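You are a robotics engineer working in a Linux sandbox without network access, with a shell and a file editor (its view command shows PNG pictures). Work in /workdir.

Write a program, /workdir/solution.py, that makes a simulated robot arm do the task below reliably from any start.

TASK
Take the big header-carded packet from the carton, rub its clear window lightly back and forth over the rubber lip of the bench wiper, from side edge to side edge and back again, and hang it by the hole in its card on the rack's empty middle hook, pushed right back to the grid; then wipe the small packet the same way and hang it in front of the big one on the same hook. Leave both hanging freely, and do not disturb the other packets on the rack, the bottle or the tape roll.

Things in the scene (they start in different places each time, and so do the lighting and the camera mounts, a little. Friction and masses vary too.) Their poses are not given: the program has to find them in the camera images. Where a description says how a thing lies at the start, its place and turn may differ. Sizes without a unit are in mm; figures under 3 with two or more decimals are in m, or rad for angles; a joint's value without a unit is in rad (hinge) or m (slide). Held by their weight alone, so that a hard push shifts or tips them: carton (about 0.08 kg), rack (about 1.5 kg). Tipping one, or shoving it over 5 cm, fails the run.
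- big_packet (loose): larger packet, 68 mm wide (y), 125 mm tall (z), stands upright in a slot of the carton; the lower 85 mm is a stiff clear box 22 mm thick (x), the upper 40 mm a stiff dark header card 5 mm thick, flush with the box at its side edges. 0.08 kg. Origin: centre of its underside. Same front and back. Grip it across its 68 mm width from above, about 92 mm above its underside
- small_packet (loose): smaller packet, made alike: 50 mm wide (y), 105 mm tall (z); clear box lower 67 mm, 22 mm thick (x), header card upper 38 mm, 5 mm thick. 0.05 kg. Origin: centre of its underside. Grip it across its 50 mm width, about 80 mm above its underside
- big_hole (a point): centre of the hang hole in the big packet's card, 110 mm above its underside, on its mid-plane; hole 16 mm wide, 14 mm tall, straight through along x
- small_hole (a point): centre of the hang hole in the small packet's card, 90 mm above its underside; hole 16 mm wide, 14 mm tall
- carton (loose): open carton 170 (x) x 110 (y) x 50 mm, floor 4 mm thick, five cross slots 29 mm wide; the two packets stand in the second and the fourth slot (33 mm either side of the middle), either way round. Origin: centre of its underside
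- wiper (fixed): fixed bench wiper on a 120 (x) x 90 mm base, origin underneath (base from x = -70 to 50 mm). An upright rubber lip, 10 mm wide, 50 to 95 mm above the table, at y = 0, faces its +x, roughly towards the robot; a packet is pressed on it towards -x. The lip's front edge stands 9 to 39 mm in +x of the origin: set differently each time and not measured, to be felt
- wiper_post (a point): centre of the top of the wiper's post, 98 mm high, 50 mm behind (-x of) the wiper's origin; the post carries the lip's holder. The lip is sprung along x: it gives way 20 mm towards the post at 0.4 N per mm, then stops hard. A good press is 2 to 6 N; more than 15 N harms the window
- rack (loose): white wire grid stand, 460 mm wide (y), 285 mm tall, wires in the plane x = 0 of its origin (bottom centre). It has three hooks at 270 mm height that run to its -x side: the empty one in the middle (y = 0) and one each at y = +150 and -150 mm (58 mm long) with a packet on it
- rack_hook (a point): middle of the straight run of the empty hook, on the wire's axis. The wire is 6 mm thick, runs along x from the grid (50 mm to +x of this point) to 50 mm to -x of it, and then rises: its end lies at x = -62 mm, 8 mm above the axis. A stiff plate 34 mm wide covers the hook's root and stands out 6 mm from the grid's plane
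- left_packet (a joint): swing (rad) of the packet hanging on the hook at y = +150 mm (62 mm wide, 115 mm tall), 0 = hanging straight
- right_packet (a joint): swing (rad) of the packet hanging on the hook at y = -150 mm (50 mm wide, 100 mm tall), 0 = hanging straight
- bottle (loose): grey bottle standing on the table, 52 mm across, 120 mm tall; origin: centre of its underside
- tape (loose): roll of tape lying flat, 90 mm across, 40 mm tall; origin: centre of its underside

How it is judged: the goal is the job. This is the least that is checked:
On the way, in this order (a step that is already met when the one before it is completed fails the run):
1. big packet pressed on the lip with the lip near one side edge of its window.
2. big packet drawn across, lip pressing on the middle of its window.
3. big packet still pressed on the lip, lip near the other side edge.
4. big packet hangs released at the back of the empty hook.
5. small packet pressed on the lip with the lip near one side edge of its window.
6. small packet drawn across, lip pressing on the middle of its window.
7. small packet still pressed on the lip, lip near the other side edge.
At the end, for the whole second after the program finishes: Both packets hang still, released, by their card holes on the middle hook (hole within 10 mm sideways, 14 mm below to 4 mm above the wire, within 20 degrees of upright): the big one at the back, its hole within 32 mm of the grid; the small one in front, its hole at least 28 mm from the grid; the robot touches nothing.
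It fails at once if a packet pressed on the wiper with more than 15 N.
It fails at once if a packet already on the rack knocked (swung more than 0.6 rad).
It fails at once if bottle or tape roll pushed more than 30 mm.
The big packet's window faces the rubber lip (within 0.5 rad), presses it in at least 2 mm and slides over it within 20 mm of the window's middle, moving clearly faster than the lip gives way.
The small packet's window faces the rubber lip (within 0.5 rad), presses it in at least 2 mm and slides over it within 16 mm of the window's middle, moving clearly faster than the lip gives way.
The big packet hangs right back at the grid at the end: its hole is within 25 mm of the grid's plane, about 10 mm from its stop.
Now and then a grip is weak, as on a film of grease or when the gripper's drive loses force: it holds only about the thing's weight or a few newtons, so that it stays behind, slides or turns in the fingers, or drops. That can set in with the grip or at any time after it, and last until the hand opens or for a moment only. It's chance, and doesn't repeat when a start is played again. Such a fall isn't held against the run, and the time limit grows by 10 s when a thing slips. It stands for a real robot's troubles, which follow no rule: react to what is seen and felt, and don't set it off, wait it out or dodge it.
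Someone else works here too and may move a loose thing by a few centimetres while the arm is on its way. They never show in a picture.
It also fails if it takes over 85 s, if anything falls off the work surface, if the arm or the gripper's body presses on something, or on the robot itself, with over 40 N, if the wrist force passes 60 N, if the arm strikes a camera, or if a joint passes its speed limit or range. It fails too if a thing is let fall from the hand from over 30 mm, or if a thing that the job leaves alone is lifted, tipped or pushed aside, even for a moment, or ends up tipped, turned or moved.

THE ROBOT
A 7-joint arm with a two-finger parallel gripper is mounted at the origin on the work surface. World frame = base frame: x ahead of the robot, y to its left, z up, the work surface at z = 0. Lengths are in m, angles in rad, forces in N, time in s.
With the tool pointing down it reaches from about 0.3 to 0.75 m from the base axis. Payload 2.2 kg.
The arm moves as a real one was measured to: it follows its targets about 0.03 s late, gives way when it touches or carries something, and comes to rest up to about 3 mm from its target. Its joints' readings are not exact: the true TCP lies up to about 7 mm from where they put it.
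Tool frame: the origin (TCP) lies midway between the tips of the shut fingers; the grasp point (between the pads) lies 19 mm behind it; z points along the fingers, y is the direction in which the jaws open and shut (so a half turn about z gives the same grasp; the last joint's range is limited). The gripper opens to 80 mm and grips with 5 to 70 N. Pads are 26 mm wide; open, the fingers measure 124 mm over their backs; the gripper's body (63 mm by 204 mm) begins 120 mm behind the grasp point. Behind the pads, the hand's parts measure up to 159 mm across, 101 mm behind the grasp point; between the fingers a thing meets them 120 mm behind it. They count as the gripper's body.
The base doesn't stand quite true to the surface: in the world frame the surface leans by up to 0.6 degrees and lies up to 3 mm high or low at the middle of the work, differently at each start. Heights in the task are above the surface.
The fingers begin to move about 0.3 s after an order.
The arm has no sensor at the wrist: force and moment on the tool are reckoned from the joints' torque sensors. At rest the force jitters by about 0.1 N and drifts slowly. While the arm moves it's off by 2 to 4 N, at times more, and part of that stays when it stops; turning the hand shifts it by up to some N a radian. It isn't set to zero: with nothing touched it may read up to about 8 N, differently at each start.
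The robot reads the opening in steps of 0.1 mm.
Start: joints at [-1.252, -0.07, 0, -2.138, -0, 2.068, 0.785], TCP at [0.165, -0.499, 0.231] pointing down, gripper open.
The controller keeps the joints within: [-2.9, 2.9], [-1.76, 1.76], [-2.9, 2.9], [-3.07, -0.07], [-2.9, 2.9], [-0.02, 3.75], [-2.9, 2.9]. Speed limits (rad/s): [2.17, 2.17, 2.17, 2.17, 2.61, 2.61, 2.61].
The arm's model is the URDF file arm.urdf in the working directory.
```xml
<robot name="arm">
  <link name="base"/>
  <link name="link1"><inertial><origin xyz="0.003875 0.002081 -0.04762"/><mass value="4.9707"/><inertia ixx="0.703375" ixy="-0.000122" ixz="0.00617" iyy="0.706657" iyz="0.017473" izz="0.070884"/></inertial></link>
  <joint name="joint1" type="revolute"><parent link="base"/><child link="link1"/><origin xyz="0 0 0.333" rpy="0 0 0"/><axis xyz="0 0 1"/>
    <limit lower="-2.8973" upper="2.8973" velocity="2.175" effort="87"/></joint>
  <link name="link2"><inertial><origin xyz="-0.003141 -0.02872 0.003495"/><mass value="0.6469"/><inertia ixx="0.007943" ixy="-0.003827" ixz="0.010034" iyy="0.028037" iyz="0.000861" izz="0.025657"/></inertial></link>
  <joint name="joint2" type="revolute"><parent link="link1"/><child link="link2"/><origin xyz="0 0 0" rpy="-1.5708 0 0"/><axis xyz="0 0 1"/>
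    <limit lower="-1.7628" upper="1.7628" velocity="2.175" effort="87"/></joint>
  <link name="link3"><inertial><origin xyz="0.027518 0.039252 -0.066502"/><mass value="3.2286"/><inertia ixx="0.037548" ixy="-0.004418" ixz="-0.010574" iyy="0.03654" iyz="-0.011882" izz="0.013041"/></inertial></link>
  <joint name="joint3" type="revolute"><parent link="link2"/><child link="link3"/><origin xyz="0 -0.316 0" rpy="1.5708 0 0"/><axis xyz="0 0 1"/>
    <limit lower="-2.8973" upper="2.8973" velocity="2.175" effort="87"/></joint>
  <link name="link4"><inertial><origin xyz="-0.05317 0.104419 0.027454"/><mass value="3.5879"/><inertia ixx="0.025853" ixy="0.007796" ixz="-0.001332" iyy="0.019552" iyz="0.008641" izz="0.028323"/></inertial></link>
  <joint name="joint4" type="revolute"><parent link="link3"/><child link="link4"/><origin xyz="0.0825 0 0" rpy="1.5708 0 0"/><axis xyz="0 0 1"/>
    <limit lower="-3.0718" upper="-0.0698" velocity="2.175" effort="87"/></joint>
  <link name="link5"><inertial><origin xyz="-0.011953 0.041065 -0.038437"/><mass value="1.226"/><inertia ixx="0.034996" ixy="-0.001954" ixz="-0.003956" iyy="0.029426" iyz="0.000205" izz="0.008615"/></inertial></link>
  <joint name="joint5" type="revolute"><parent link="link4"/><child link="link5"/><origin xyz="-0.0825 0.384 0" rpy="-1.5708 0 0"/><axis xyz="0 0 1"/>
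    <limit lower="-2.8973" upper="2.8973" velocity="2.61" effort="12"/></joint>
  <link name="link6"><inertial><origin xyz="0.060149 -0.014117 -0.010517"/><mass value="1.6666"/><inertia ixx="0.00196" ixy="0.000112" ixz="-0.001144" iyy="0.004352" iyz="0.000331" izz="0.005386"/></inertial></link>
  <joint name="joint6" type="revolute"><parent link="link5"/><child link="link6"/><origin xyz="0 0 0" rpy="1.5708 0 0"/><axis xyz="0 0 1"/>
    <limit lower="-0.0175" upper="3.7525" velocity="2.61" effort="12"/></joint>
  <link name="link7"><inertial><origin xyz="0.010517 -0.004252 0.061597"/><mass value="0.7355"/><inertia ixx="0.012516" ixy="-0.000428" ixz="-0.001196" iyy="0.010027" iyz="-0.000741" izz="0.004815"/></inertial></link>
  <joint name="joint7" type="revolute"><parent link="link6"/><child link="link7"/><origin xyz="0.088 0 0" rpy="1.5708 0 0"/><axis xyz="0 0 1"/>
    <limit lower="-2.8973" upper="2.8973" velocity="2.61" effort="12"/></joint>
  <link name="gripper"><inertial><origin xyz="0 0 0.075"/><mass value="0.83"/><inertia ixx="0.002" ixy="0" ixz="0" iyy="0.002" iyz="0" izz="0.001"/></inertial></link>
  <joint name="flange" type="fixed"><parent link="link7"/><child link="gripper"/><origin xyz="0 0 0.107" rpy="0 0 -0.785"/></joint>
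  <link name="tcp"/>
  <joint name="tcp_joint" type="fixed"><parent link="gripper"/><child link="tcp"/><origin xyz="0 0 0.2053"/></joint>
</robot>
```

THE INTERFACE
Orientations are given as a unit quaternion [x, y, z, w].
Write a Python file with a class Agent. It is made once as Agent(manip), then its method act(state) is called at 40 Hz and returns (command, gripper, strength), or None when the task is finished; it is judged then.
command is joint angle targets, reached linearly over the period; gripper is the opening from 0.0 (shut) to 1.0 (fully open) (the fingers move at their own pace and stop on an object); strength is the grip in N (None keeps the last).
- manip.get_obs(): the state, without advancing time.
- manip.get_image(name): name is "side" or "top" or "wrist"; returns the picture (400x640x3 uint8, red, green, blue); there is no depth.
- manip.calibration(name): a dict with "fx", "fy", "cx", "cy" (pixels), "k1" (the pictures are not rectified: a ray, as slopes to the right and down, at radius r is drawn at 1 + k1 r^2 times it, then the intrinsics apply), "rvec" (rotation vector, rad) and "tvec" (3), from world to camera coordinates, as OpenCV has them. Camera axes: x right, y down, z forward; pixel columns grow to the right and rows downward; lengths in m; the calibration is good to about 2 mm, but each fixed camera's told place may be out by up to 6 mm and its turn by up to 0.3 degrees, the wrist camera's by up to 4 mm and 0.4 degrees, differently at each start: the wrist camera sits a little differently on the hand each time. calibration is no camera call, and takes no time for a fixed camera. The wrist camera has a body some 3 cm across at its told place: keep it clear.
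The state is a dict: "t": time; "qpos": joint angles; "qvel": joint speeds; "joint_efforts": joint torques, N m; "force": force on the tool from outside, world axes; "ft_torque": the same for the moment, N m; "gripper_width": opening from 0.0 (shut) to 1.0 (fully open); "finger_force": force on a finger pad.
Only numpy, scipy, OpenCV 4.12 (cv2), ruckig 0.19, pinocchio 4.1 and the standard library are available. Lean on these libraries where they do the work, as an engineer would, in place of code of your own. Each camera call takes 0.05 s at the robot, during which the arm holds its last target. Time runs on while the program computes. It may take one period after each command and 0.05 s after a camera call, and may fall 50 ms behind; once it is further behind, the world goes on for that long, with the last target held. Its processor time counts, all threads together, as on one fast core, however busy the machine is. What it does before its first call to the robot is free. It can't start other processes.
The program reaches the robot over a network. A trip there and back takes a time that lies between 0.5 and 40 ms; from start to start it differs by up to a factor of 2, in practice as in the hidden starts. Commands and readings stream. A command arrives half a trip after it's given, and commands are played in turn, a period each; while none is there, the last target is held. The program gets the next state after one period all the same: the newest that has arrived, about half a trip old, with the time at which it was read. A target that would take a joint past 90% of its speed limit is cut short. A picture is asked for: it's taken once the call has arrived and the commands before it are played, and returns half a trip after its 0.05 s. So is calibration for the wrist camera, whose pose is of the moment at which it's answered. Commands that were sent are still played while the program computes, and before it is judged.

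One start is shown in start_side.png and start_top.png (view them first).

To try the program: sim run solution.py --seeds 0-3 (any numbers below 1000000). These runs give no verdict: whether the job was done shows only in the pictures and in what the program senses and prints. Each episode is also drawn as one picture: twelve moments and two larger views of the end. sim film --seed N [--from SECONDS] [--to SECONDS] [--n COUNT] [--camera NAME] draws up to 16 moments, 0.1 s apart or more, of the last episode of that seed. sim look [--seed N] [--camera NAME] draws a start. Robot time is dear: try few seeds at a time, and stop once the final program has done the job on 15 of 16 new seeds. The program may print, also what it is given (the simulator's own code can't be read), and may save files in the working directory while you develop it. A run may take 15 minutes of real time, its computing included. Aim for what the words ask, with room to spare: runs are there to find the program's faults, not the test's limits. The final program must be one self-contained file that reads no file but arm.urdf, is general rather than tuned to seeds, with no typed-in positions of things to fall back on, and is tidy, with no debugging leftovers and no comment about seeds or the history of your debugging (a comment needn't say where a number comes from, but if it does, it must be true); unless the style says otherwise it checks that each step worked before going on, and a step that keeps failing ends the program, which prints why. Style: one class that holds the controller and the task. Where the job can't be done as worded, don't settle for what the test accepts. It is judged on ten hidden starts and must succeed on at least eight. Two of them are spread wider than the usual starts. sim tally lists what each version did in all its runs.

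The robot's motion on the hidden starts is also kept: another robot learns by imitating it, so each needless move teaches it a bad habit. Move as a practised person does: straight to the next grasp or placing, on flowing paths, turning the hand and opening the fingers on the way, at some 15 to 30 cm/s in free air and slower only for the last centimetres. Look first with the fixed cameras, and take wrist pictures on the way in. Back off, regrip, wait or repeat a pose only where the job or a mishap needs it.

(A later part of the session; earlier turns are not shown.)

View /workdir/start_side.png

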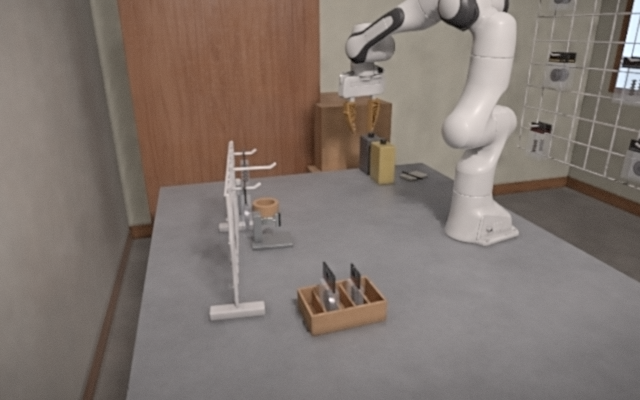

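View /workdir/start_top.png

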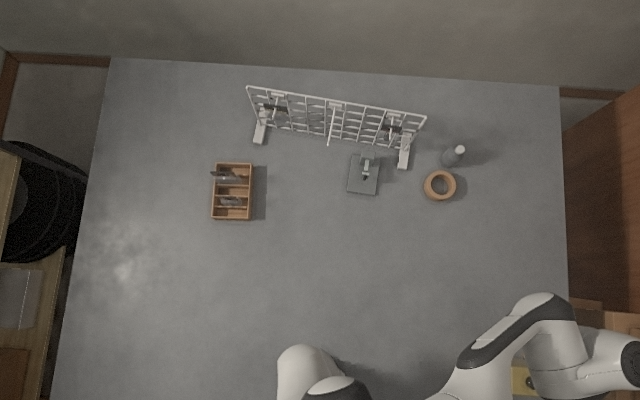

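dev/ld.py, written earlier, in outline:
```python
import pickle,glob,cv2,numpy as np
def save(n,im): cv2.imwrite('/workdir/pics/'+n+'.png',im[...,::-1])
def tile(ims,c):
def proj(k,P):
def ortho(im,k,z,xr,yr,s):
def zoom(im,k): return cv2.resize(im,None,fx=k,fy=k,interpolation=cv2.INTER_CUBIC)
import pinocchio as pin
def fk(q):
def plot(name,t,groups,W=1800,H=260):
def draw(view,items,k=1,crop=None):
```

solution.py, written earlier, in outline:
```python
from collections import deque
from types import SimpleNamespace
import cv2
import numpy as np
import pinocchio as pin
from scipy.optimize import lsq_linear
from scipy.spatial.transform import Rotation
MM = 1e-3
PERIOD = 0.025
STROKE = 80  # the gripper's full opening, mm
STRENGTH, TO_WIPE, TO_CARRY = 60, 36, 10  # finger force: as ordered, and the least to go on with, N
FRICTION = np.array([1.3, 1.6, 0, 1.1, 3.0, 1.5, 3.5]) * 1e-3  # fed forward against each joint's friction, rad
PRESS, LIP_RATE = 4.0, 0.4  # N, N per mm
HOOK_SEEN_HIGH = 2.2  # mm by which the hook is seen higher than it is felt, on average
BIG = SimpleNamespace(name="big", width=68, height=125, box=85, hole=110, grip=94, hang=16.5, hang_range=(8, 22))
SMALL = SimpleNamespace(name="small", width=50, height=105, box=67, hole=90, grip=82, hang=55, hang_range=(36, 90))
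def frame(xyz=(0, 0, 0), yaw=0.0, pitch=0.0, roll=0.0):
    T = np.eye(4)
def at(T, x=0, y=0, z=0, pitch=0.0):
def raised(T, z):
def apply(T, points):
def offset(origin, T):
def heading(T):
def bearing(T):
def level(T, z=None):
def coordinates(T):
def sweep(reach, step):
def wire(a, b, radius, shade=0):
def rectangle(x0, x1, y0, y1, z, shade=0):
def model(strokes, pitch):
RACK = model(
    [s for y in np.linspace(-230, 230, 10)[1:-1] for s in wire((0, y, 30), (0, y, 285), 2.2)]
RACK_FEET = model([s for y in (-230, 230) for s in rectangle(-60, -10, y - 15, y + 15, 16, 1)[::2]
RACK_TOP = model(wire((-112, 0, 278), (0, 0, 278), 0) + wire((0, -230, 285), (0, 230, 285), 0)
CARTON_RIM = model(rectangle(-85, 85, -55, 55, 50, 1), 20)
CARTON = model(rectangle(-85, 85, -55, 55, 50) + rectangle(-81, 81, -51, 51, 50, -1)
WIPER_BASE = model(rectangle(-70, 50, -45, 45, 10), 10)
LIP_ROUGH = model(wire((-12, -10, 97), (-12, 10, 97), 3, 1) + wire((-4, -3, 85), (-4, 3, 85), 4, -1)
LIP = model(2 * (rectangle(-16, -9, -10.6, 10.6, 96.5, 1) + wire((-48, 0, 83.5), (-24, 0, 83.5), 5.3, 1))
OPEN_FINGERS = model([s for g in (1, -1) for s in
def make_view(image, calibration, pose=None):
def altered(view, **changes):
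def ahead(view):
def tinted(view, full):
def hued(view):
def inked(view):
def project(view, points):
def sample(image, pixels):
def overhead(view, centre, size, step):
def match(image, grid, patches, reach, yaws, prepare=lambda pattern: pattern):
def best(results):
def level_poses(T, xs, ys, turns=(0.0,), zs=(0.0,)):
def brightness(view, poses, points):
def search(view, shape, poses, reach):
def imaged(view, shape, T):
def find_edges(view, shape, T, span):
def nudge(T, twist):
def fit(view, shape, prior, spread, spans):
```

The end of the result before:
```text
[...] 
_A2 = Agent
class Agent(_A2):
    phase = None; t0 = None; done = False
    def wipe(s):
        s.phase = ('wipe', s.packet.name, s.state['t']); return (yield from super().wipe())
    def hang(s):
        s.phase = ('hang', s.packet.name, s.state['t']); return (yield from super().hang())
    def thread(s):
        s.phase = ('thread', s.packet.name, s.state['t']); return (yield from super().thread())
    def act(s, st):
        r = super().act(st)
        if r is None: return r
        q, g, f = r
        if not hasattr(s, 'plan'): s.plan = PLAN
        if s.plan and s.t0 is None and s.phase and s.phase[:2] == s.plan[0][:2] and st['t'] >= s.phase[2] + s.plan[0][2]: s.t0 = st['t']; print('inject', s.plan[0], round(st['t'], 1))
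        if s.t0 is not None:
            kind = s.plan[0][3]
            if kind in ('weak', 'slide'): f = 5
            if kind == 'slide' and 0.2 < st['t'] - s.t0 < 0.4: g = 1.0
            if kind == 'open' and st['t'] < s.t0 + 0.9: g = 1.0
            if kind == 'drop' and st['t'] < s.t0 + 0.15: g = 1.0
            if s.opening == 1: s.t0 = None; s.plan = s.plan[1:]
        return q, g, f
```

```bash
cd /workdir; cat dev/off.py; ls data/run*.pkl | tr '\n' ' '; cat > dev/w3.py <<'E'
import pickle,sys,numpy as np,cv2
sys.path.insert(0,'/workdir')
from solution import *
np.set_printoptions(precision=2,suppress=True,linewidth=200)
d=pickle.load(open('/workdir/data/run221.pkl','rb'))
for l in d['log'][::12]:
    if 12<l[0]['t']<22: print('%.1f'%l[0]['t'],l[2],l[0]['force'])
ims=[]
for n,i,r in d['res']:
    if n=='spot_held':
        im=cv2.resize(d['pics'][i]['im'][200:300,110:390,::-1],None,fx=2.5,fy=2.5,interpolation=cv2.INTER_CUBIC)
        cv2.putText(im,'%.1f %s %.2f'%(d['pics'][i]['st']['t'],r[0].round(1),r[1]),(5,20),0,.6,(0,255,255),1);ims.append(im)
ims+=[0*ims[0]]*(len(ims)%2)
cv2.imwrite('/workdir/pics/w3.png',np.vstack([np.hstack(ims[i:i+2]) for i in range(0,len(ims),2)]))
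E
python3 dev/w3.py; grep -l spot_held dev/*.py
```

View /workdir/pics/w3.png

```text
from ld import *
import sys;sys.path.insert(0,'/workdir')
from solution import *
np.set_printoptions(suppress=True,precision=2,linewidth=160)
def wv(r,i):
    p=r['pics'][i];return make_view(p['im'],r['cals']['wrist'],fk(p['st']['qpos'])@p['mount']),p
data/run0.pkl data/run1.pkl data/run10.pkl data/run11.pkl data/run12.pkl data/run13.pkl data/run14.pkl data/run15.pkl data/run16.pkl data/run17.pkl data/run2.pkl data/run20.pkl data/run21.pkl data/run22.pkl data/run221.pkl data/run23.pkl data/run24.pkl data/run25.pkl data/run26.pkl data/run27.pkl data/run28.pkl data/run29.pkl data/run3.pkl data/run30.pkl data/run31.pkl data/run32.pkl data/run33.pkl data/run34.pkl data/run35.pkl data/run36.pkl data/run37.pkl data/run38.pkl data/run39.pkl data/run4.pkl data/run40.pkl data/run41.pkl data/run42.pkl data/run43.pkl data/run5.pkl data/run6.pkl data/run7.pkl data/run8.pkl data/run9.pkl data/run943.pkl 12.1 [ 0.07 -0.54  0.   -2.62 -0.01  2.42  0.81] [ 3.    0.66 -5.55]
12.5 [ 0.06 -0.55  0.   -2.64 -0.01  2.43  0.81] [ 2.52  1.34 -5.34]
12.8 [-0.02 -0.64  0.   -2.79 -0.01  2.49  0.81] [ 3.25  1.58 -4.09]
13.1 [-0.1  -0.66  0.   -2.95 -0.    2.63  0.79] [ 1.58 -0.29 -2.76]
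13.4 [-0.1  -0.53  0.   -3.    0.    2.82  0.78] [ 2.46  1.12 -4.75]
13.7 [-0.1  -0.5   0.   -3.01  0.    2.85  0.78] [ 1.37  0.72 -3.78]
14.1 [-0.1  -0.46  0.   -3.02  0.    2.89  0.78] [ 2.65 -0.04 -2.23]
14.4 [-0.1  -0.37  0.   -3.03  0.    3.    0.78] [ 1.29  1.14 -5.15]
14.7 [-0.1  -0.34  0.   -3.03  0.    3.03  0.78] [ 0.84  0.32 -4.7 ]
15.0 [-0.1  -0.31  0.   -3.03  0.    3.07  0.78] [ 2.    1.36 -4.07]
15.3 [-0.1  -0.3   0.   -3.03  0.    3.08  0.79] [0.93 1.54 0.87]
15.6 [-0.1  -0.3   0.   -3.03  0.    3.08  0.79] [1.69 0.71 0.46]
15.9 [-0.1  -0.3   0.   -3.03  0.    3.07  0.79] [ 1.12  0.74 -4.23]
16.2 [-0.1  -0.38  0.   -3.03  0.    2.99  0.79] [ 1.14  0.34 -4.58]
16.5 [-0.1  -0.59  0.   -2.99  0.    2.75  0.79] [ 2.54  0.47 -4.12]
16.8 [-0.1  -0.88  0.   -3.02 -0.    2.52  0.79] [ 3.55  0.63 -3.19]
17.1 [-0.1  -1.03  0.   -3.03 -0.    2.39  0.79] [ 1.72  0.65 -2.28]
17.8 [-0.1  -1.03  0.   -3.03 -0.    2.39  0.79] [ 2.32  1.   -3.55]
18.1 [-0.1  -0.87  0.   -3.03 -0.    2.53  0.79] [ 0.18  0.88 -3.32]
18.4 [-0.1  -0.58  0.   -3.03  0.    2.81  0.78] [ 1.92  2.14 -3.13]
18.7 [-0.1  -0.35  0.   -3.03  0.    3.03  0.78] [ 2.73  1.06 -4.56]
19.0 [-0.09 -0.3   0.   -3.03  0.05  3.09  0.75] [ 1.15  0.87 -3.7 ]
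19.3 [-0.09 -0.29  0.   -3.03  0.07  3.09  0.73] [ 1.45  3.52 -3.4 ]
19.6 [-0.09 -0.32  0.   -3.03  0.06  3.07  0.73] [ 1.1   1.21 -4.28]
19.9 [-0.1  -0.52  0.   -3.01  0.03  2.85  0.76] [ 2.08  0.68 -3.98]
20.2 [-0.08 -0.73  0.   -2.96  0.02  2.59  0.75] [ 2.69 -0.84 -2.65]
20.5 [ 0.06 -0.67  0.   -2.89  0.05  2.58  0.67] [ 1.77  1.07 -3.59]
20.8 [ 0.14 -0.5   0.   -2.86  0.1   2.72  0.59] [ 2.52  1.49 -4.13]
21.1 [ 0.15 -0.41  0.   -2.87  0.12  2.81  0.57] [ 3.91  0.65 -5.32]
21.4 [ 0.15 -0.41  0.   -2.87  0.12  2.81  0.57] [ 2.23  0.94 -4.53]
21.7 [ 0.14 -0.48  0.   -2.87  0.1   2.74  0.59] [ 2.19  0.94 -6.79]
dev/e14.py
dev/logw.py
dev/old.py
dev/run.py
dev/runw.py
dev/t14.py
dev/t21.py
dev/t5.py
dev/t8.py
dev/task.py
dev/things.py
dev/v2.py
dev/v28.py
dev/v3.py
dev/w3.py
```

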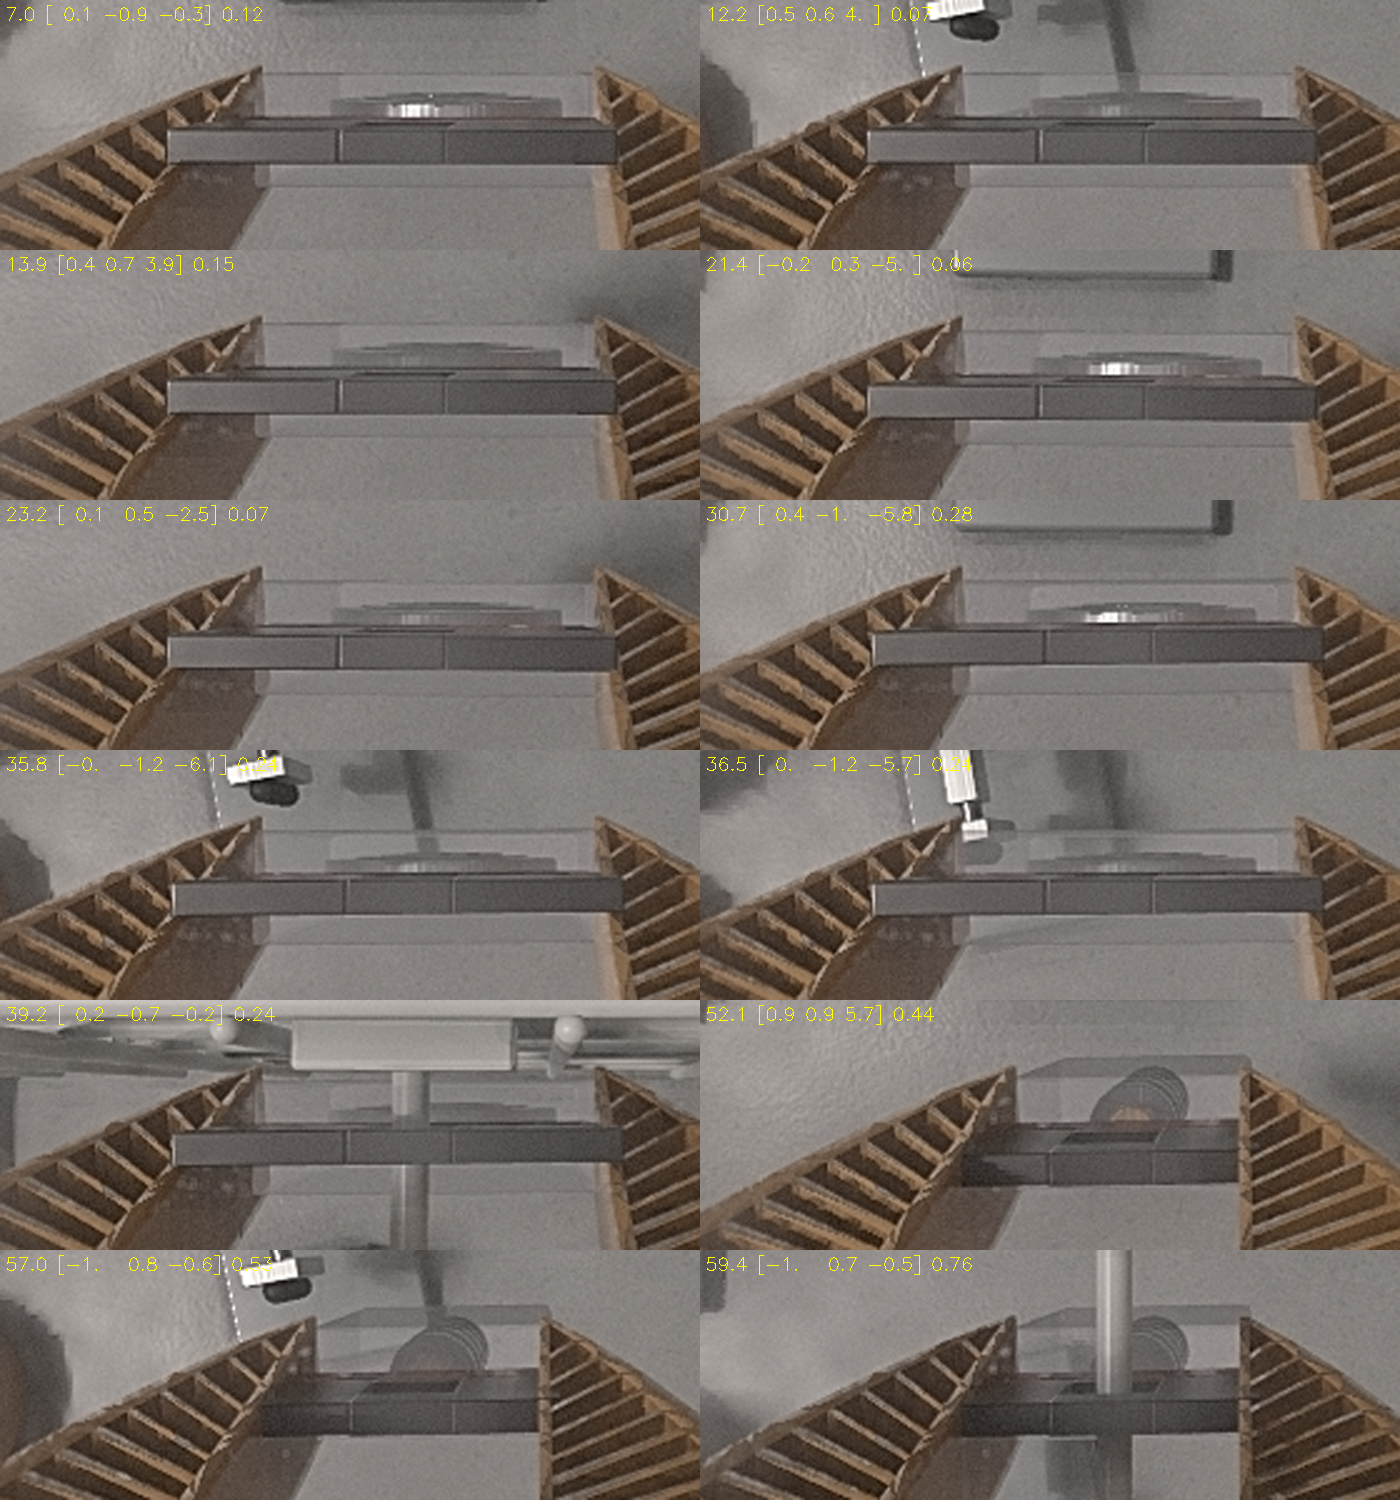

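```bash
cd /workdir; cat dev/t21.py | head -30; cat > dev/w4.py <<'E'
import pickle,sys,glob,numpy as np,cv2
sys.path.insert(0,'/workdir')
from solution import *
np.set_printoptions(precision=2,suppress=True,linewidth=200)
a=Agent(None)
for pk in (BIG,SMALL):
  for lean in (.26,.34,.41,.47):
    o=[]
    for r in (400,430,460,490,520):
        q=np.array([0,-.2,0,-2.6,0,2.6,.78])
        for i in range(8):
            try:q=a.inverse(frame((r*MM,0,pk.hole*MM))@np.linalg.inv(grasp(pk,lean)),q)
            except RuntimeError: pass
        o.append('%d: %.2f %.2f'%(r,q[3],q[5]))
    print(pk.name,lean,o)
for f in sorted(glob.glob('/workdir/data/run*.pkl')):
    d=pickle.load(open(f,'rb'))
    Q=np.array([l[2] for l in d['log']])
    print(f[-9:],'q6max %.2f q5 %.2f'%(Q[:,5].max(),np.abs(Q[:,4]).max()),'q5 at q6max %.2f'%Q[Q[:,5].argmax(),4],[(r[0].round(1),round(float(r[1]),2)) for n,i,r in d.get('res',[]) if n=='spot_held' and (r[1]<.2)])
E
python3 dev/w4.py
```

```text
from off import *
import v3,solution as S,pickle
X=[]
for n in list(range(2,18))+[20,21,22,23,24,26,27,28,29,30,31,32,33,34]:
  r=run(n)
  if n<18: it=[(i,BIG,3) for i in (3,4,5)]+[(i,SMALL,8) for i in (8,9,10)]
  else: it=[(i,None,None) for name,i,res in r['res'] if name=='spot_held']
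  for i,pk,j in it:
    v,p=wv(r,i);w=p['st']['gripper_width']*80;pk=BIG if w>55 else SMALL;hold=r['pics'][j]['hold'] if j else p['first_hold']
    X.append((n,i,v,pk,fk(p['st']['qpos'])@hold,hold,w))
def held2(view,packet,expected,hold,gap,k=1.0,full=.15):
    (x0,y0,z0),score=v3.spot_held(view,packet,expected,hold,gap)
    ink=inked(view);g=.5*ink.grey+k*tinted(view,full).grey
    ink=altered(ink,grey=g,rgb=cv2.merge([g]*3),pose=np.linalg.inv(expected)@view.pose)
    z=packet.height-packet.hole
    poses=level_poses(at(np.eye(4),x0,0,z0),sweep(3.5,.7),(0,),zs=sweep(10,1))
    sunk=apply(hold,poses[:,:3]+np.array([-2.5,0,z])*MM)[:,0]<10.6*MM
    cases=(sunk,(gap-.3)/2,(-2.1,-.9)),(~sunk,(packet.width-.7)/2,(.9,2.1))
    T,s=best(spot_strip(ink,poses[w],hw,z,e,(2,1,3,1,1,20)) for w,hw,e in cases if w.any())
    return T[:3,3]/MM,score
if __name__=='__main__':
  R=[np.array([f(*x[2:])[0] for x in X]) for f in (v3.spot_held,lambda *a:held2(*a,.4),held2,lambda *a:held2(*a,1,.3))]
  ns=np.array([x[0] for x in X])
  for n in sorted(set(ns)):
    for r in R: print(n,' '.join('%5.1f'%z for z in r[ns==n,2]))
    print()
big 0.26 ['400: -2.96 2.93', '430: -2.87 2.93', '460: -2.78 2.92', '490: -2.68 2.90', '520: -2.59 2.88']
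big 0.34 ['400: -3.03 3.07', '430: -2.94 3.07', '460: -2.85 3.06', '490: -2.75 3.04', '520: -2.66 3.02']
big 0.41 ['400: -3.03 3.07', '430: -2.99 3.20', '460: -2.90 3.19', '490: -2.81 3.17', '520: -2.72 3.14']
big 0.47 ['400: -2.99 3.29', '430: -3.03 3.31', '460: -2.94 3.30', '490: -2.85 3.28', '520: -2.76 3.26']
small 0.26 ['400: -2.97 2.98', '430: -2.87 2.97', '460: -2.78 2.96', '490: -2.69 2.94', '520: -2.59 2.91']
small 0.34 ['400: -3.03 3.12', '430: -2.94 3.12', '460: -2.85 3.10', '490: -2.75 3.08', '520: -2.66 3.05']
small 0.41 ['400: -3.03 3.26', '430: -2.99 3.25', '460: -2.90 3.23', '490: -2.81 3.21', '520: -2.71 3.18']
small 0.47 ['400: -3.03 3.13', '430: -3.03 3.37', '460: -2.94 3.35', '490: -2.85 3.32', '520: -2.76 3.29']
/run0.pkl q6max 2.81 q5 0.40 q5 at q6max -0.03 []
/run1.pkl q6max 2.74 q5 0.34 q5 at q6max 0.13 []
run10.pkl q6max 2.82 q5 0.40 q5 at q6max -0.38 []
run11.pkl q6max 2.81 q5 0.48 q5 at q6max 0.04 []
run12.pkl q6max 2.79 q5 0.48 q5 at q6max -0.19 []
run13.pkl q6max 3.21 q5 1.94 q5 at q6max 1.52 []
run14.pkl q6max 3.03 q5 0.73 q5 at q6max -0.57 []
run15.pkl q6max 2.81 q5 0.33 q5 at q6max 0.07 []
run16.pkl q6max 2.80 q5 0.42 q5 at q6max 0.12 []
run17.pkl q6max 2.79 q5 0.39 q5 at q6max -0.39 []
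/run2.pkl q6max 2.83 q5 0.35 q5 at q6max 0.29 []
run20.pkl q6max 3.20 q5 1.02 q5 at q6max 0.03 []
run21.pkl q6max 3.08 q5 0.79 q5 at q6max 0.79 []
run22.pkl q6max 2.88 q5 0.34 q5 at q6max -0.32 []
un221.pkl q6max 3.11 q5 0.29 q5 at q6max -0.29 [(array([ 0.1, -0.9, -0.3]), 0.12), (array([0.5, 0.6, 4. ]), 0.07), (array([0.4, 0.7, 3.9]), 0.15), (array([-0.2,  0.3, -5. ]), 0.06), (array([ 0.1,  0.5, -2.5]), 0.07)]
run23.pkl q6max 2.74 q5 0.39 q5 at q6max 0.03 []
run24.pkl q6max 2.96 q5 0.48 q5 at q6max -0.00 []
run25.pkl q6max 2.56 q5 0.32 q5 at q6max 0.32 []
run26.pkl q6max 2.98 q5 0.88 q5 at q6max 0.00 []
run27.pkl q6max 2.90 q5 1.09 q5 at q6max 0.01 []
run28.pkl q6max 3.04 q5 0.76 q5 at q6max -0.05 []
run29.pkl q6max 3.00 q5 0.41 q5 at q6max -0.00 []
/run3.pkl q6max 2.77 q5 0.46 q5 at q6max 0.15 []
run30.pkl q6max 2.80 q5 0.48 q5 at q6max -0.05 []
run31.pkl q6max 3.02 q5 1.13 q5 at q6max 0.71 []
run32.pkl q6max 3.12 q5 0.58 q5 at q6max -0.00 []
run33.pkl q6max 2.75 q5 0.46 q5 at q6max 0.46 []
run34.pkl q6max 2.79 q5 0.43 q5 at q6max 0.10 []
run35.pkl q6max 2.92 q5 0.21 q5 at q6max -0.00 []
run36.pkl q6max 3.04 q5 0.69 q5 at q6max -0.09 []
run37.pkl q6max 2.74 q5 0.44 q5 at q6max 0.20 []
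run38.pkl q6max 2.77 q5 0.35 q5 at q6max -0.15 []
run39.pkl q6max 3.22 q5 2.19 q5 at q6max -1.63 [(array([14., -0.,  0.]), -0.01)]
/run4.pkl q6max 2.81 q5 0.41 q5 at q6max -0.11 []
run40.pkl q6max 2.81 q5 0.46 q5 at q6max -0.05 []
run41.pkl q6max 2.77 q5 0.42 q5 at q6max 0.22 []
run42.pkl q6max 2.89 q5 0.89 q5 at q6max 0.62 [(array([  6.1,  -0.1, -38. ]), 0.12)]
run43.pkl q6max 2.80 q5 1.02 q5 at q6max 0.27 []
/run5.pkl q6max 2.85 q5 0.37 q5 at q6max 0.23 []
/run6.pkl q6max 2.81 q5 0.41 q5 at q6max 0.07 []
/run7.pkl q6max 3.04 q5 0.88 q5 at q6max -0.41 []
/run8.pkl q6max 2.81 q5 0.50 q5 at q6max 0.03 []
/run9.pkl q6max 2.86 q5 0.30 q5 at q6max -0.19 []
un943.pkl q6max 2.80 q5 1.02 q5 at q6max 0.27 []
```

```bash
cd /workdir; cat > dev/w5.py <<'E'
import sys,numpy as np
sys.path.insert(0,'/workdir')
from solution import *
np.set_printoptions(precision=2,suppress=True,linewidth=200)
class A(Agent):
    w=0
    def command(s,q): s.q=q;s.Q.append(q);return q
    def force(s,n): return np.zeros(3)
    def inverse(self, T, q):
        q, free, weight = q.copy(), [0, 1, 3, 4, 5, 6], np.repeat([1, 0.04], 3)
        low, high = self.arm.lowerPositionLimit + 0.04, self.arm.upperPositionLimit - 0.04
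        for _ in range(3):
            now = self.forward(q)
            error = weight * np.r_[T[:3, 3] - now[:3, 3], pin.log3(T[:3, :3] @ now[:3, :3].T)]
            J = pin.computeFrameJacobian(self.arm, self.data, q, self.tcp, pin.LOCAL_WORLD_ALIGNED)[:, free]
            damped = np.vstack([weight[:, None] * J, 2e-3 * np.eye(6),self.w*np.eye(6)[3]])
            q[free] += lsq_linear(damped, np.r_[error, np.zeros(6),-self.w*q[4]], ((low - q)[free], (high - q)[free]), "bvls").x
        if np.linalg.norm(error) > 0.015:
            raise RuntimeError("reach")
        self.err=np.linalg.norm(error[3:])/.04
        return q
from multiprocessing import Pool
def one(arg):
    w,pk,lean,r,h=arg
    a=A(None);a.w=w;a.Q=[];a.hold=grasp(pk,lean);T=frame((r,0,(pk.hole+4)*MM),h)
    q=np.array([0,-.2,0,-2.4,0,2.4,.78])
    for i in range(12):
        try:q=a.inverse(at(T,-30,0,116)@np.linalg.inv(a.hold),q)
        except RuntimeError: pass
    a.q=q
    try:
        list(a.move([(at(T,-12,0,75),.22),(at(T,z=12),.18),(T,.08)],.5));e=a.err
        list(a.move([(at(T,z=70),.22),(at(T,-18,0,130),.25)],.65))
    except RuntimeError: return '    FAIL     '
    Q=np.array(a.Q);return '%.1f/%3.0f/%.1fs'%(np.abs(Q[:,4]).max(),e*1e3,len(Q)/40)
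if __name__=='__main__':
  H=(-.5,-.3,-.2,-.1,-.05,.03,.1,.2,.3,.5)
  with Pool(8) as p:
   for w in map(float,sys.argv[1:]):
    print('w',w,H)
    for pk in (SMALL,):
     for lean in (.26,.34,.41,.47):
      for r in (.46,.6):
        print(pk.name,lean,r,' | '.join(p.map(one,[(w,pk,lean,r,h) for h in H])))
E
python3 dev/w5.py 0 0.0015 0.003; cd dev; python3 t16.py | cut -c1-150; python3 - <<'E'
from off import *
import ld
o=[]
for d in ld.D:
    c=find_carton(make_view(d['top'],d['top_cal']))[0];o.append((np.hypot(*c[:2,3]),heading(c)-bearing(c)))
print(np.array(o).T)
E
```

```text
w 0.0 (-0.5, -0.3, -0.2, -0.1, -0.05, 0.03, 0.1, 0.2, 0.3, 0.5)
small 0.26 0.46 0.4/  0/2.4s | 0.3/  0/2.4s | 0.2/  0/2.4s | 0.1/  0/2.4s | 0.1/  0/2.4s | 0.0/  0/2.4s | 0.1/  0/2.4s | 0.2/  0/2.4s | 0.3/  0/2.4s | 0.4/  0/2.4s
small 0.26 0.6 0.3/  0/2.4s | 0.2/  0/2.4s | 0.2/  0/2.4s | 0.1/  0/2.4s | 0.0/  0/2.4s | 0.0/  0/2.4s | 0.1/  0/2.4s | 0.2/  0/2.4s | 0.2/  0/2.4s | 0.3/  0/2.4s
small 0.34 0.46 0.7/  0/2.4s | 0.6/  0/2.4s | 0.5/  0/2.4s | 0.3/  0/2.4s | 0.2/  0/2.4s | 0.1/  0/2.4s | 0.3/  0/2.4s | 0.5/  0/2.4s | 0.6/  0/2.4s | 0.7/  0/2.4s
small 0.34 0.6 0.5/  0/2.4s | 0.4/  0/2.4s | 0.3/  0/2.4s | 0.2/  0/2.4s | 0.1/  0/2.4s | 0.0/  0/2.4s | 0.2/  0/2.4s | 0.3/  0/2.4s | 0.4/  0/2.4s | 0.5/  0/2.4s
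small 0.41 0.46 1.0/  0/3.0s | 1.1/  0/2.5s | 1.0/  0/2.6s | 0.8/  0/2.6s | 0.6/  0/2.5s | 0.5/  0/2.4s | 0.8/  0/2.6s | 1.0/  0/2.6s | 1.1/  0/2.5s | 1.0/  0/3.0s
small 0.41 0.6 0.8/  0/2.4s | 0.7/  0/2.4s | 0.5/  0/2.4s | 0.3/  0/2.4s | 0.2/  0/2.4s | 0.1/  0/2.4s | 0.3/  0/2.4s | 0.5/  0/2.4s | 0.7/  0/2.4s | 0.8/  0/2.4s
small 0.47 0.46 1.3/  0/3.1s | 1.5/  0/2.8s | 1.6/  0/3.1s | 1.7/  0/3.7s | 1.8/  0/4.1s | 1.8/  0/4.4s | 1.7/  0/3.7s | 1.6/  0/3.1s | 1.5/  0/2.8s | 1.3/  0/3.1s
small 0.47 0.6 1.0/  0/3.0s | 1.0/  0/2.4s | 0.9/  0/2.4s | 0.7/  0/2.4s | 0.5/  0/2.4s | 0.4/  0/2.4s | 0.7/  0/2.4s | 0.9/  0/2.4s | 1.0/  0/2.4s | 1.0/  0/3.0s
w 0.0015 (-0.5, -0.3, -0.2, -0.1, -0.05, 0.03, 0.1, 0.2, 0.3, 0.5)
small 0.26 0.46 0.4/  2/2.4s | 0.3/  2/2.4s | 0.2/  1/2.4s | 0.1/  1/2.4s | 0.1/  0/2.4s | 0.0/  0/2.4s | 0.1/  1/2.4s | 0.2/  1/2.4s | 0.3/  2/2.4s | 0.4/  2/2.4s
small 0.26 0.6 0.3/  1/2.4s | 0.2/  1/2.4s | 0.2/  1/2.4s | 0.1/  0/2.4s | 0.0/  0/2.4s | 0.0/  0/2.4s | 0.1/  0/2.4s | 0.2/  1/2.4s | 0.2/  1/2.4s | 0.3/  1/2.4s
small 0.34 0.46 0.7/  4/2.4s | 0.6/  5/2.4s | 0.5/  5/2.4s | 0.3/  3/2.4s | 0.1/  2/2.4s | 0.1/  1/2.4s | 0.3/  3/2.4s | 0.5/  5/2.4s | 0.6/  5/2.4s | 0.7/  4/2.4s
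small 0.34 0.6 0.5/  2/2.4s | 0.4/  2/2.4s | 0.3/  2/2.4s | 0.2/  1/2.4s | 0.1/  1/2.4s | 0.0/  0/2.4s | 0.2/  1/2.4s | 0.3/  2/2.4s | 0.4/  2/2.4s | 0.5/  2/2.4s
small 0.41 0.46 1.0/  7/3.0s | 1.0/ 10/2.5s | 0.9/ 12/2.5s | 0.6/ 15/2.6s | 0.3/ 13/2.5s | 0.2/  9/2.5s | 0.6/ 15/2.6s | 0.9/ 12/2.5s | 1.0/ 10/2.5s | 1.0/  7/3.0s
small 0.41 0.6 0.8/  4/2.4s | 0.6/  5/2.4s | 0.5/  5/2.4s | 0.3/  3/2.4s | 0.2/  2/2.4s | 0.1/  1/2.4s | 0.3/  3/2.4s | 0.5/  5/2.4s | 0.6/  5/2.4s | 0.8/  4/2.4s
small 0.47 0.46 1.3/  8/3.1s | 1.4/ 13/2.7s | 1.4/ 18/2.9s | 1.3/ 28/3.4s | 0.3/  8/4.0s | 0.2/  5/3.0s | 1.3/ 28/3.4s | 1.4/ 18/2.9s | 1.4/ 13/2.7s | 1.3/  8/3.1s
small 0.47 0.6 1.0/  5/3.0s | 0.9/  8/2.4s | 0.8/  9/2.4s | 0.6/ 11/2.5s | 0.3/ 10/2.5s | 0.2/  7/2.5s | 0.6/ 11/2.5s | 0.8/  9/2.4s | 0.9/  8/2.4s | 1.0/  5/3.0s
w 0.003 (-0.5, -0.3, -0.2, -0.1, -0.05, 0.03, 0.1, 0.2, 0.3, 0.5)
small 0.26 0.46 0.4/  8/2.4s | 0.3/  7/2.4s | 0.2/  5/2.4s | 0.1/  3/2.4s | 0.1/  1/2.4s | 0.0/  1/2.4s | 0.1/  3/2.4s | 0.2/  5/2.4s | 0.3/  7/2.4s | 0.4/  8/2.4s
small 0.26 0.6 0.3/  5/2.4s | 0.2/  4/2.4s | 0.1/  3/2.4s | 0.1/  1/2.4s | 0.0/  1/2.4s | 0.0/  0/2.4s | 0.1/  1/2.4s | 0.1/  3/2.4s | 0.2/  4/2.4s | 0.3/  5/2.4s
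small 0.34 0.46 0.7/ 16/2.4s | 0.5/ 18/2.5s | 0.4/ 16/2.5s | 0.2/ 10/2.4s | 0.1/  5/2.4s | 0.1/  3/2.4s | 0.2/ 10/2.4s | 0.4/ 16/2.5s | 0.5/ 18/2.5s | 0.7/ 16/2.4s
small 0.34 0.6 0.5/  9/2.4s | 0.4/  8/2.4s | 0.3/  7/2.4s | 0.1/  4/2.4s | 0.1/  2/2.4s | 0.0/  1/2.4s | 0.1/  4/2.4s | 0.3/  7/2.4s | 0.4/  8/2.4s | 0.5/  9/2.4s
small 0.41 0.46 0.9/ 24/2.5s | 0.8/ 34/2.6s | 0.6/ 39/2.7s | 0.3/ 33/2.5s | 0.1/ 18/2.4s | 0.1/ 11/2.4s | 0.3/ 33/2.5s | 0.6/ 39/2.7s | 0.8/ 34/2.6s | 0.9/ 24/2.5s
small 0.41 0.6 0.7/ 15/2.4s | 0.6/ 17/2.4s | 0.4/ 16/2.5s | 0.2/ 11/2.4s | 0.1/  6/2.4s | 0.1/  4/2.4s | 0.2/ 11/2.4s | 0.4/ 16/2.5s | 0.6/ 17/2.4s | 0.7/ 15/2.4s
small 0.47 0.46 1.2/ 29/3.1s | 1.2/ 46/2.7s | 1.0/ 63/3.2s | 0.3/ 30/3.5s | 0.2/ 16/2.5s | 0.1/  9/2.4s | 0.3/ 30/3.5s | 1.0/ 63/3.2s | 1.2/ 46/2.7s | 1.2/ 29/3.1s
small 0.47 0.6 0.9/ 20/3.0s | 0.8/ 27/2.5s | 0.7/ 31/2.6s | 0.3/ 30/2.6s | 0.2/ 18/2.5s | 0.1/ 11/2.4s | 0.3/ 30/2.6s | 0.7/ 31/2.6s | 0.8/ 27/2.5s | 0.9/ 20/3.0s
[[ 0.52  0.6   0.63  0.52  0.58  0.52  0.62  0.56  0.54  0.45  0.52  0.47  0.67  0.52  0.55  0.54  0.64  0.5   0.51  0.53  0.5   0.58  0.5   0.57  0.49  0.66
   0.55  0.6   0.58  0.47  0.58  0.61  0.55  0.64  0.53  0.52  0.48  0.66  0.55  0.66  0.47  0.63  0.54  0.66  0.66  0.45  0.49  0.54  0.56  0.48  0.62  0.52
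   0.56  0.55  0.55  0.5 ]
 [ 0.36  0.86 -0.55 -0.88  0.25  0.74  0.48 -0.58 -0.21 -0.63 -0.77 -0.5  -0.51 -0.88  0.38  0.06  0.56  0.68  0.42 -0.2   0.51  1.01  0.5  -0.47 -0.48  0.58
   0.8   0.78  0.43  0.33  0.53  0.42 -0.62 -0.51 -0.37 -0.95 -0.64  0.38  0.23 -0.72 -0.35 -0.37 -0.34 -0.43 -0.25 -0.56 -0.46 -0.34  0.66  0.52  0.73  0.48
  -0.17 -0.8  -0.8   0.34]]
Traceback (most recent call last):
  File "/workdir/dev/t16.py", line 42, in <module>
    r=a.act(st)
  File "/workdir/solution.py", line 527, in act
    return next(self.script), self.opening, STRENGTH
           ~~~~^^^^^^^^^^^^^
  File "/workdir/solution.py", line 695, in job
    if not self.comes_to_rest():
           ~~~~~~~~~~~~~~~~~~^^
  File "/workdir/solution.py", line 935, in comes_to_rest
    while self.manip.get_obs()["t"] < deadline:
          ^^^^^^^^^^^^^^^^^^
AttributeError: 'M' object has no attribute 'get_obs'
```

```bash
cd /workdir; cat > dev/w6.py <<'E'
from w5 import *
def one(arg):
    w,pk,lean,r,h,h0=arg
    a=A(None);a.w=w;a.Q=[];a.hold=grasp(pk,lean);T0=frame((r,0,pk.hole*MM),h0);T=T0@frame(yaw=h)
    q=np.array([0,-.2,0,-2.4,0,2.4,.78])
    for i in range(12):
        try:q=a.inverse(at(T0,z=150)@np.linalg.inv(a.hold),q)
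        except RuntimeError: pass
    a.q=q
    try:
        list(a.move([(at(T0,z=45),.2)]));list(a.move([(at(T0,z=15),.1),(at(T0,z=-2),.025)]));e0=a.err
        list(a.move([(at(T0,z=100),.2),(at(T0,-50,0,260-pk.hole),.28)]))
        list(a.move([(at(T,-12,0,75),.22),(at(T,z=12),.18),(T,.08)],.5));e=a.err
        list(a.move([(at(T,z=70),.22),(at(T,-18,0,130),.25)],.65))
    except RuntimeError: return '      FAIL      '
    Q=np.array(a.Q);return '%.1f/%3.0f/%3.0f/%.1fs'%(np.abs(Q[:,4]).max(),e0*1e3,e*1e3,len(Q)/40)
if __name__=='__main__':
  with Pool(8) as p:
   for w,h0 in ((0,0),(.002,0),(0,.6),(.0015,.6)):
    print('w',w,h0)
    for pk in (BIG,SMALL,):
     for lean in (.26,.34,.41,.47):
        print(pk.name[:3],lean,' | '.join(p.map(one,[(w,pk,lean,r,h,h0) for r in (.4,.43,.46,.49) for h in (.02,.08)])))
E
cd dev; python3 w6.py
```

```text
w 0 0
Error:   File arm.urdf does not exist
         at line 58 in /project/urdfdom/urdf_parser/src/model.cpp
Error:   File arm.urdf does not exist
         at line 58 in /project/urdfdom/urdf_parser/src/model.cpp
Error:   File arm.urdf does not exist
         at line 58 in /project/urdfdom/urdf_parser/src/model.cpp
Error:   File arm.urdf does not exist
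         at line 58 in /project/urdfdom/urdf_parser/src/model.cpp
Error:   File arm.urdf does not exist
         at line 58 in /project/urdfdom/urdf_parser/src/model.cpp
Error:   File arm.urdf does not exist
         at line 58 in /project/urdfdom/urdf_parser/src/model.cpp
Error:   File arm.urdf does not exist
         at line 58 in /project/urdfdom/urdf_parser/src/model.cpp
Error:   File arm.urdf does not exist
         at line 58 in /project/urdfdom/urdf_parser/src/model.cpp
multiprocessing.pool.RemoteTraceback: 
"""
Traceback (most recent call last):
  File "/workdir/dev/w6.py", line 4, in one
    a=A(None);a.w=w;a.Q=[];a.hold=grasp(pk,lean);T0=frame((r,0,pk.hole*MM),h0);T=T0@frame(yaw=h)
  File "/workdir/solution.py", line 501, in __init__
    self.arm = pin.buildModelFromUrdf("arm.urdf")
               ~~~~~~~~~~~~~~~~~~~~~~^^^^^^^^^^^^
ValueError: The file arm.urdf does not contain a valid URDF model.
"""

The above exception was the direct cause of the following exception:

Traceback (most recent call last):
  File "/workdir/dev/w6.py", line 23, in <module>
    print(pk.name[:3],lean,' | '.join(p.map(one,[(w,pk,lean,r,h,h0) for r in (.4,.43,.46,.49) for h in (.02,.08)])))
                                      ~~~~~^^^^^^^^^^^^^^^^^^^^^^^^^^^^^^^^^^^^^^^^^^^^^^^^^^^^^^^^^^^^^^^^^^^^^^^
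ValueError: The file arm.urdf does not contain a valid URDF model.
```

```bash
cd /workdir; python3 dev/w6.py
```

```text
w 0 0
big 0.26 0.0/  0/  0/6.6s | 0.1/  0/  0/6.6s | 0.0/  0/  0/6.6s | 0.1/  0/  0/6.6s | 0.0/  0/  0/6.6s | 0.1/  0/  0/6.6s | 0.0/  0/  0/6.6s | 0.1/  0/  0/6.6s
big 0.34 0.1/  0/  0/6.6s | 0.2/  0/  0/6.6s | 0.1/  0/  0/6.6s | 0.2/  0/  0/6.6s | 0.1/  0/  0/6.6s | 0.2/  0/  0/6.6s | 0.0/  0/  0/6.6s | 0.2/  0/  0/6.6s
big 0.41       FAIL       |       FAIL       | 0.2/  0/  0/6.6s | 0.6/  0/  0/6.7s | 0.2/  0/  0/6.6s | 0.6/  0/  0/6.7s | 0.1/  0/  0/6.6s | 0.5/  0/  0/6.6s
big 0.47 2.4/ 18/  7/11.4s | 2.5/ 18/  0/13.8s | 1.8/  5/  0/10.1s | 1.7/  5/  0/8.5s | 1.4/  0/  0/8.4s | 1.5/  0/  0/7.7s | 1.1/  0/  0/7.8s | 1.3/  0/  0/7.4s
sma 0.26 0.0/  0/  0/6.8s | 0.1/  0/  0/6.8s | 0.0/  0/  0/6.8s | 0.1/  0/  0/6.8s | 0.0/  0/  0/6.8s | 0.1/  0/  0/6.8s | 0.0/  0/  0/6.8s | 0.1/  0/  0/6.8s
sma 0.34 0.1/  0/  0/6.8s | 0.3/  0/  0/6.8s | 0.1/  0/  0/6.8s | 0.3/  0/  0/6.8s | 0.1/  0/  0/6.8s | 0.3/  0/  0/6.8s | 0.1/  0/  0/6.8s | 0.2/  0/  0/6.8s
sma 0.41       FAIL       |       FAIL       | 0.7/  0/  1/7.2s | 1.0/  0/  0/7.3s | 0.5/  0/  0/6.9s | 0.9/  0/  0/7.1s | 0.3/  0/  0/6.8s | 0.7/  0/  0/6.9s
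sma 0.47       FAIL       |       FAIL       | 2.3/  0/  0/11.0s | 2.0/  0/  0/8.9s | 2.0/  0/  0/9.7s | 1.8/  0/  0/8.4s | 1.6/  0/  0/8.8s | 1.6/  0/  0/7.9s
w 0.002 0
big 0.26 0.0/  0/  0/6.6s | 0.1/  0/  1/6.6s | 0.0/  0/  0/6.6s | 0.1/  0/  1/6.6s | 0.0/  0/  0/6.6s | 0.1/  0/  1/6.6s | 0.0/  0/  0/6.6s | 0.1/  0/  1/6.6s
big 0.34 0.0/  0/  1/6.6s | 0.2/  0/  3/6.6s | 0.0/  0/  1/6.6s | 0.2/  0/  3/6.6s | 0.0/  0/  1/6.6s | 0.2/  0/  3/6.6s | 0.0/  0/  1/6.6s | 0.2/  0/  3/6.6s
big 0.41 0.4/ 67/ 61/6.7s | 0.8/ 67/ 19/7.7s | 0.1/  0/  5/6.7s | 0.3/  0/ 15/6.7s | 0.1/  0/  4/6.7s | 0.3/  0/ 14/6.7s | 0.1/  0/  4/6.7s | 0.3/  0/ 12/6.7s
big 0.47 2.4/ 19/ 10/15.1s | 2.4/ 19/  5/14.9s | 0.2/  6/  8/6.8s | 0.4/  6/ 25/8.8s | 0.1/  0/  7/6.7s | 0.4/  0/ 26/8.1s | 0.1/  0/  8/6.7s | 0.4/  0/ 29/7.9s
sma 0.26 0.0/  0/  0/6.8s | 0.1/  0/  1/6.8s | 0.0/  0/  0/6.8s | 0.1/  0/  1/6.8s | 0.0/  0/  0/6.8s | 0.1/  0/  1/6.8s | 0.0/  0/  0/6.8s | 0.1/  0/  1/6.8s
sma 0.34 0.1/  0/  2/6.8s | 0.2/  0/  6/6.8s | 0.1/  0/  2/6.8s | 0.2/  0/  6/6.8s | 0.1/  0/  1/6.8s | 0.2/  0/  5/6.8s | 0.1/  0/  1/6.8s | 0.2/  0/  4/6.8s
sma 0.41       FAIL       |       FAIL       | 0.1/  0/  8/6.8s | 0.3/  0/ 30/6.9s | 0.1/  0/  8/6.8s | 0.3/  0/ 26/7.0s | 0.1/  0/  7/6.8s | 0.4/  0/ 21/6.9s
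sma 0.47 2.4/ 45/ 36/15.3s | 2.4/ 45/ 20/14.6s | 0.3/  0/  3/7.7s | 0.4/  0/ 13/9.2s | 0.1/  0/  4/6.8s | 0.4/  0/ 14/9.1s | 0.1/  0/  5/6.8s | 0.4/  0/ 17/8.8s
w 0 0.6
big 0.26 0.5/  0/  0/6.6s | 0.5/  0/  0/6.6s | 0.5/  0/  0/6.6s | 0.5/  0/  0/6.6s | 0.5/  0/  0/6.6s | 0.5/  0/  0/6.6s | 0.4/  0/  0/6.6s | 0.5/  0/  0/6.6s
big 0.34 0.7/  0/  0/6.6s | 0.7/  0/  0/6.6s | 0.7/  0/  0/6.6s | 0.7/  0/  0/6.6s | 0.7/  0/  0/6.6s | 0.7/  0/  0/6.6s | 0.7/  0/  0/6.6s | 0.7/  0/  0/6.6s
big 0.41 1.0/  0/  0/7.0s | 1.0/  0/  0/7.0s | 1.0/  0/  0/6.6s | 1.0/  0/  0/6.6s | 1.0/  0/  0/6.6s | 1.0/  0/  0/6.6s | 0.9/  0/  0/6.6s | 0.9/  0/  0/6.6s
big 0.47 1.2/  0/  0/7.2s | 1.2/  0/  0/7.2s | 1.2/  0/  0/7.1s | 1.2/  0/  0/7.1s | 1.2/  0/  0/7.1s | 1.2/  0/  0/7.1s | 1.2/  0/  0/7.1s | 1.2/  0/  0/7.1s
sma 0.26 0.5/  0/  0/6.8s | 0.5/  0/  0/6.8s | 0.5/  0/  0/6.8s | 0.5/  0/  0/6.8s | 0.5/  0/  0/6.8s | 0.5/  0/  0/6.8s | 0.5/  0/  0/6.8s | 0.5/  0/  0/6.8s
sma 0.34 0.8/  0/  0/6.8s | 0.8/  0/  0/6.8s | 0.8/  0/  0/6.8s | 0.8/  0/  0/6.8s | 0.8/  0/  0/6.8s | 0.8/  0/  0/6.8s | 0.7/  0/  0/6.8s | 0.7/  0/  0/6.8s
sma 0.41 1.1/  0/  0/7.2s | 1.1/  0/  0/7.2s | 1.1/  0/  0/6.8s | 1.1/  0/  0/6.8s | 1.1/  0/  0/6.8s | 1.1/  0/  0/6.8s | 1.0/  0/  0/6.8s | 1.0/  0/  0/6.8s
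sma 0.47 1.3/  0/  0/7.4s | 1.3/  0/  0/7.3s | 1.3/  0/  0/7.3s | 1.3/  0/  0/7.3s | 1.3/  0/  0/7.3s | 1.3/  0/  0/7.3s | 1.2/  0/  0/7.3s | 1.2/  0/  0/7.3s
w 0.0015 0.6
big 0.26 0.5/  2/  2/6.6s | 0.5/  2/  2/6.6s | 0.5/  2/  2/6.6s | 0.5/  2/  2/6.6s | 0.5/  2/  2/6.6s | 0.5/  2/  2/6.6s | 0.4/  2/  2/6.6s | 0.4/  2/  2/6.6s
big 0.34 0.7/  4/  4/6.6s | 0.7/  4/  3/6.6s | 0.7/  4/  4/6.6s | 0.7/  4/  3/6.6s | 0.7/  4/  3/6.6s | 0.7/  4/  3/6.6s | 0.7/  3/  3/6.6s | 0.7/  3/  3/6.6s
big 0.41 1.0/  5/  5/7.0s | 1.0/  5/  4/7.0s | 1.0/  5/  5/6.6s | 1.0/  5/  4/6.6s | 1.0/  5/  5/6.6s | 1.0/  5/  4/6.6s | 0.9/  5/  5/6.6s | 0.9/  5/  4/6.6s
big 0.47 1.2/  6/  6/7.1s | 1.2/  6/  5/7.1s | 1.2/  6/  6/7.1s | 1.2/  6/  5/7.1s | 1.2/  6/  6/7.1s | 1.2/  6/  5/7.1s | 1.1/  6/  6/7.1s | 1.1/  6/  5/7.1s
sma 0.26 0.5/  3/  3/6.8s | 0.5/  3/  2/6.8s | 0.5/  3/  2/6.8s | 0.5/  3/  2/6.8s | 0.5/  2/  2/6.8s | 0.5/  2/  2/6.8s | 0.5/  2/  2/6.8s | 0.5/  2/  2/6.8s
sma 0.34 0.8/  5/  4/6.8s | 0.8/  5/  4/6.8s | 0.8/  5/  4/6.8s | 0.8/  5/  4/6.8s | 0.8/  4/  4/6.8s | 0.8/  4/  4/6.8s | 0.7/  4/  4/6.8s | 0.7/  4/  3/6.8s
sma 0.41 1.1/  6/  6/7.2s | 1.1/  6/  5/7.2s | 1.1/  6/  6/6.8s | 1.1/  6/  5/6.8s | 1.0/  6/  5/6.8s | 1.0/  6/  5/6.8s | 1.0/  5/  5/6.8s | 1.0/  5/  5/6.8s
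sma 0.47 1.3/  7/  7/7.3s | 1.3/  7/  6/7.3s | 1.3/  7/  7/7.3s | 1.3/  7/  6/7.3s | 1.2/  7/  6/7.3s | 1.2/  7/  6/7.3s | 1.2/  6/  6/7.3s | 1.2/  6/  5/7.3s
```

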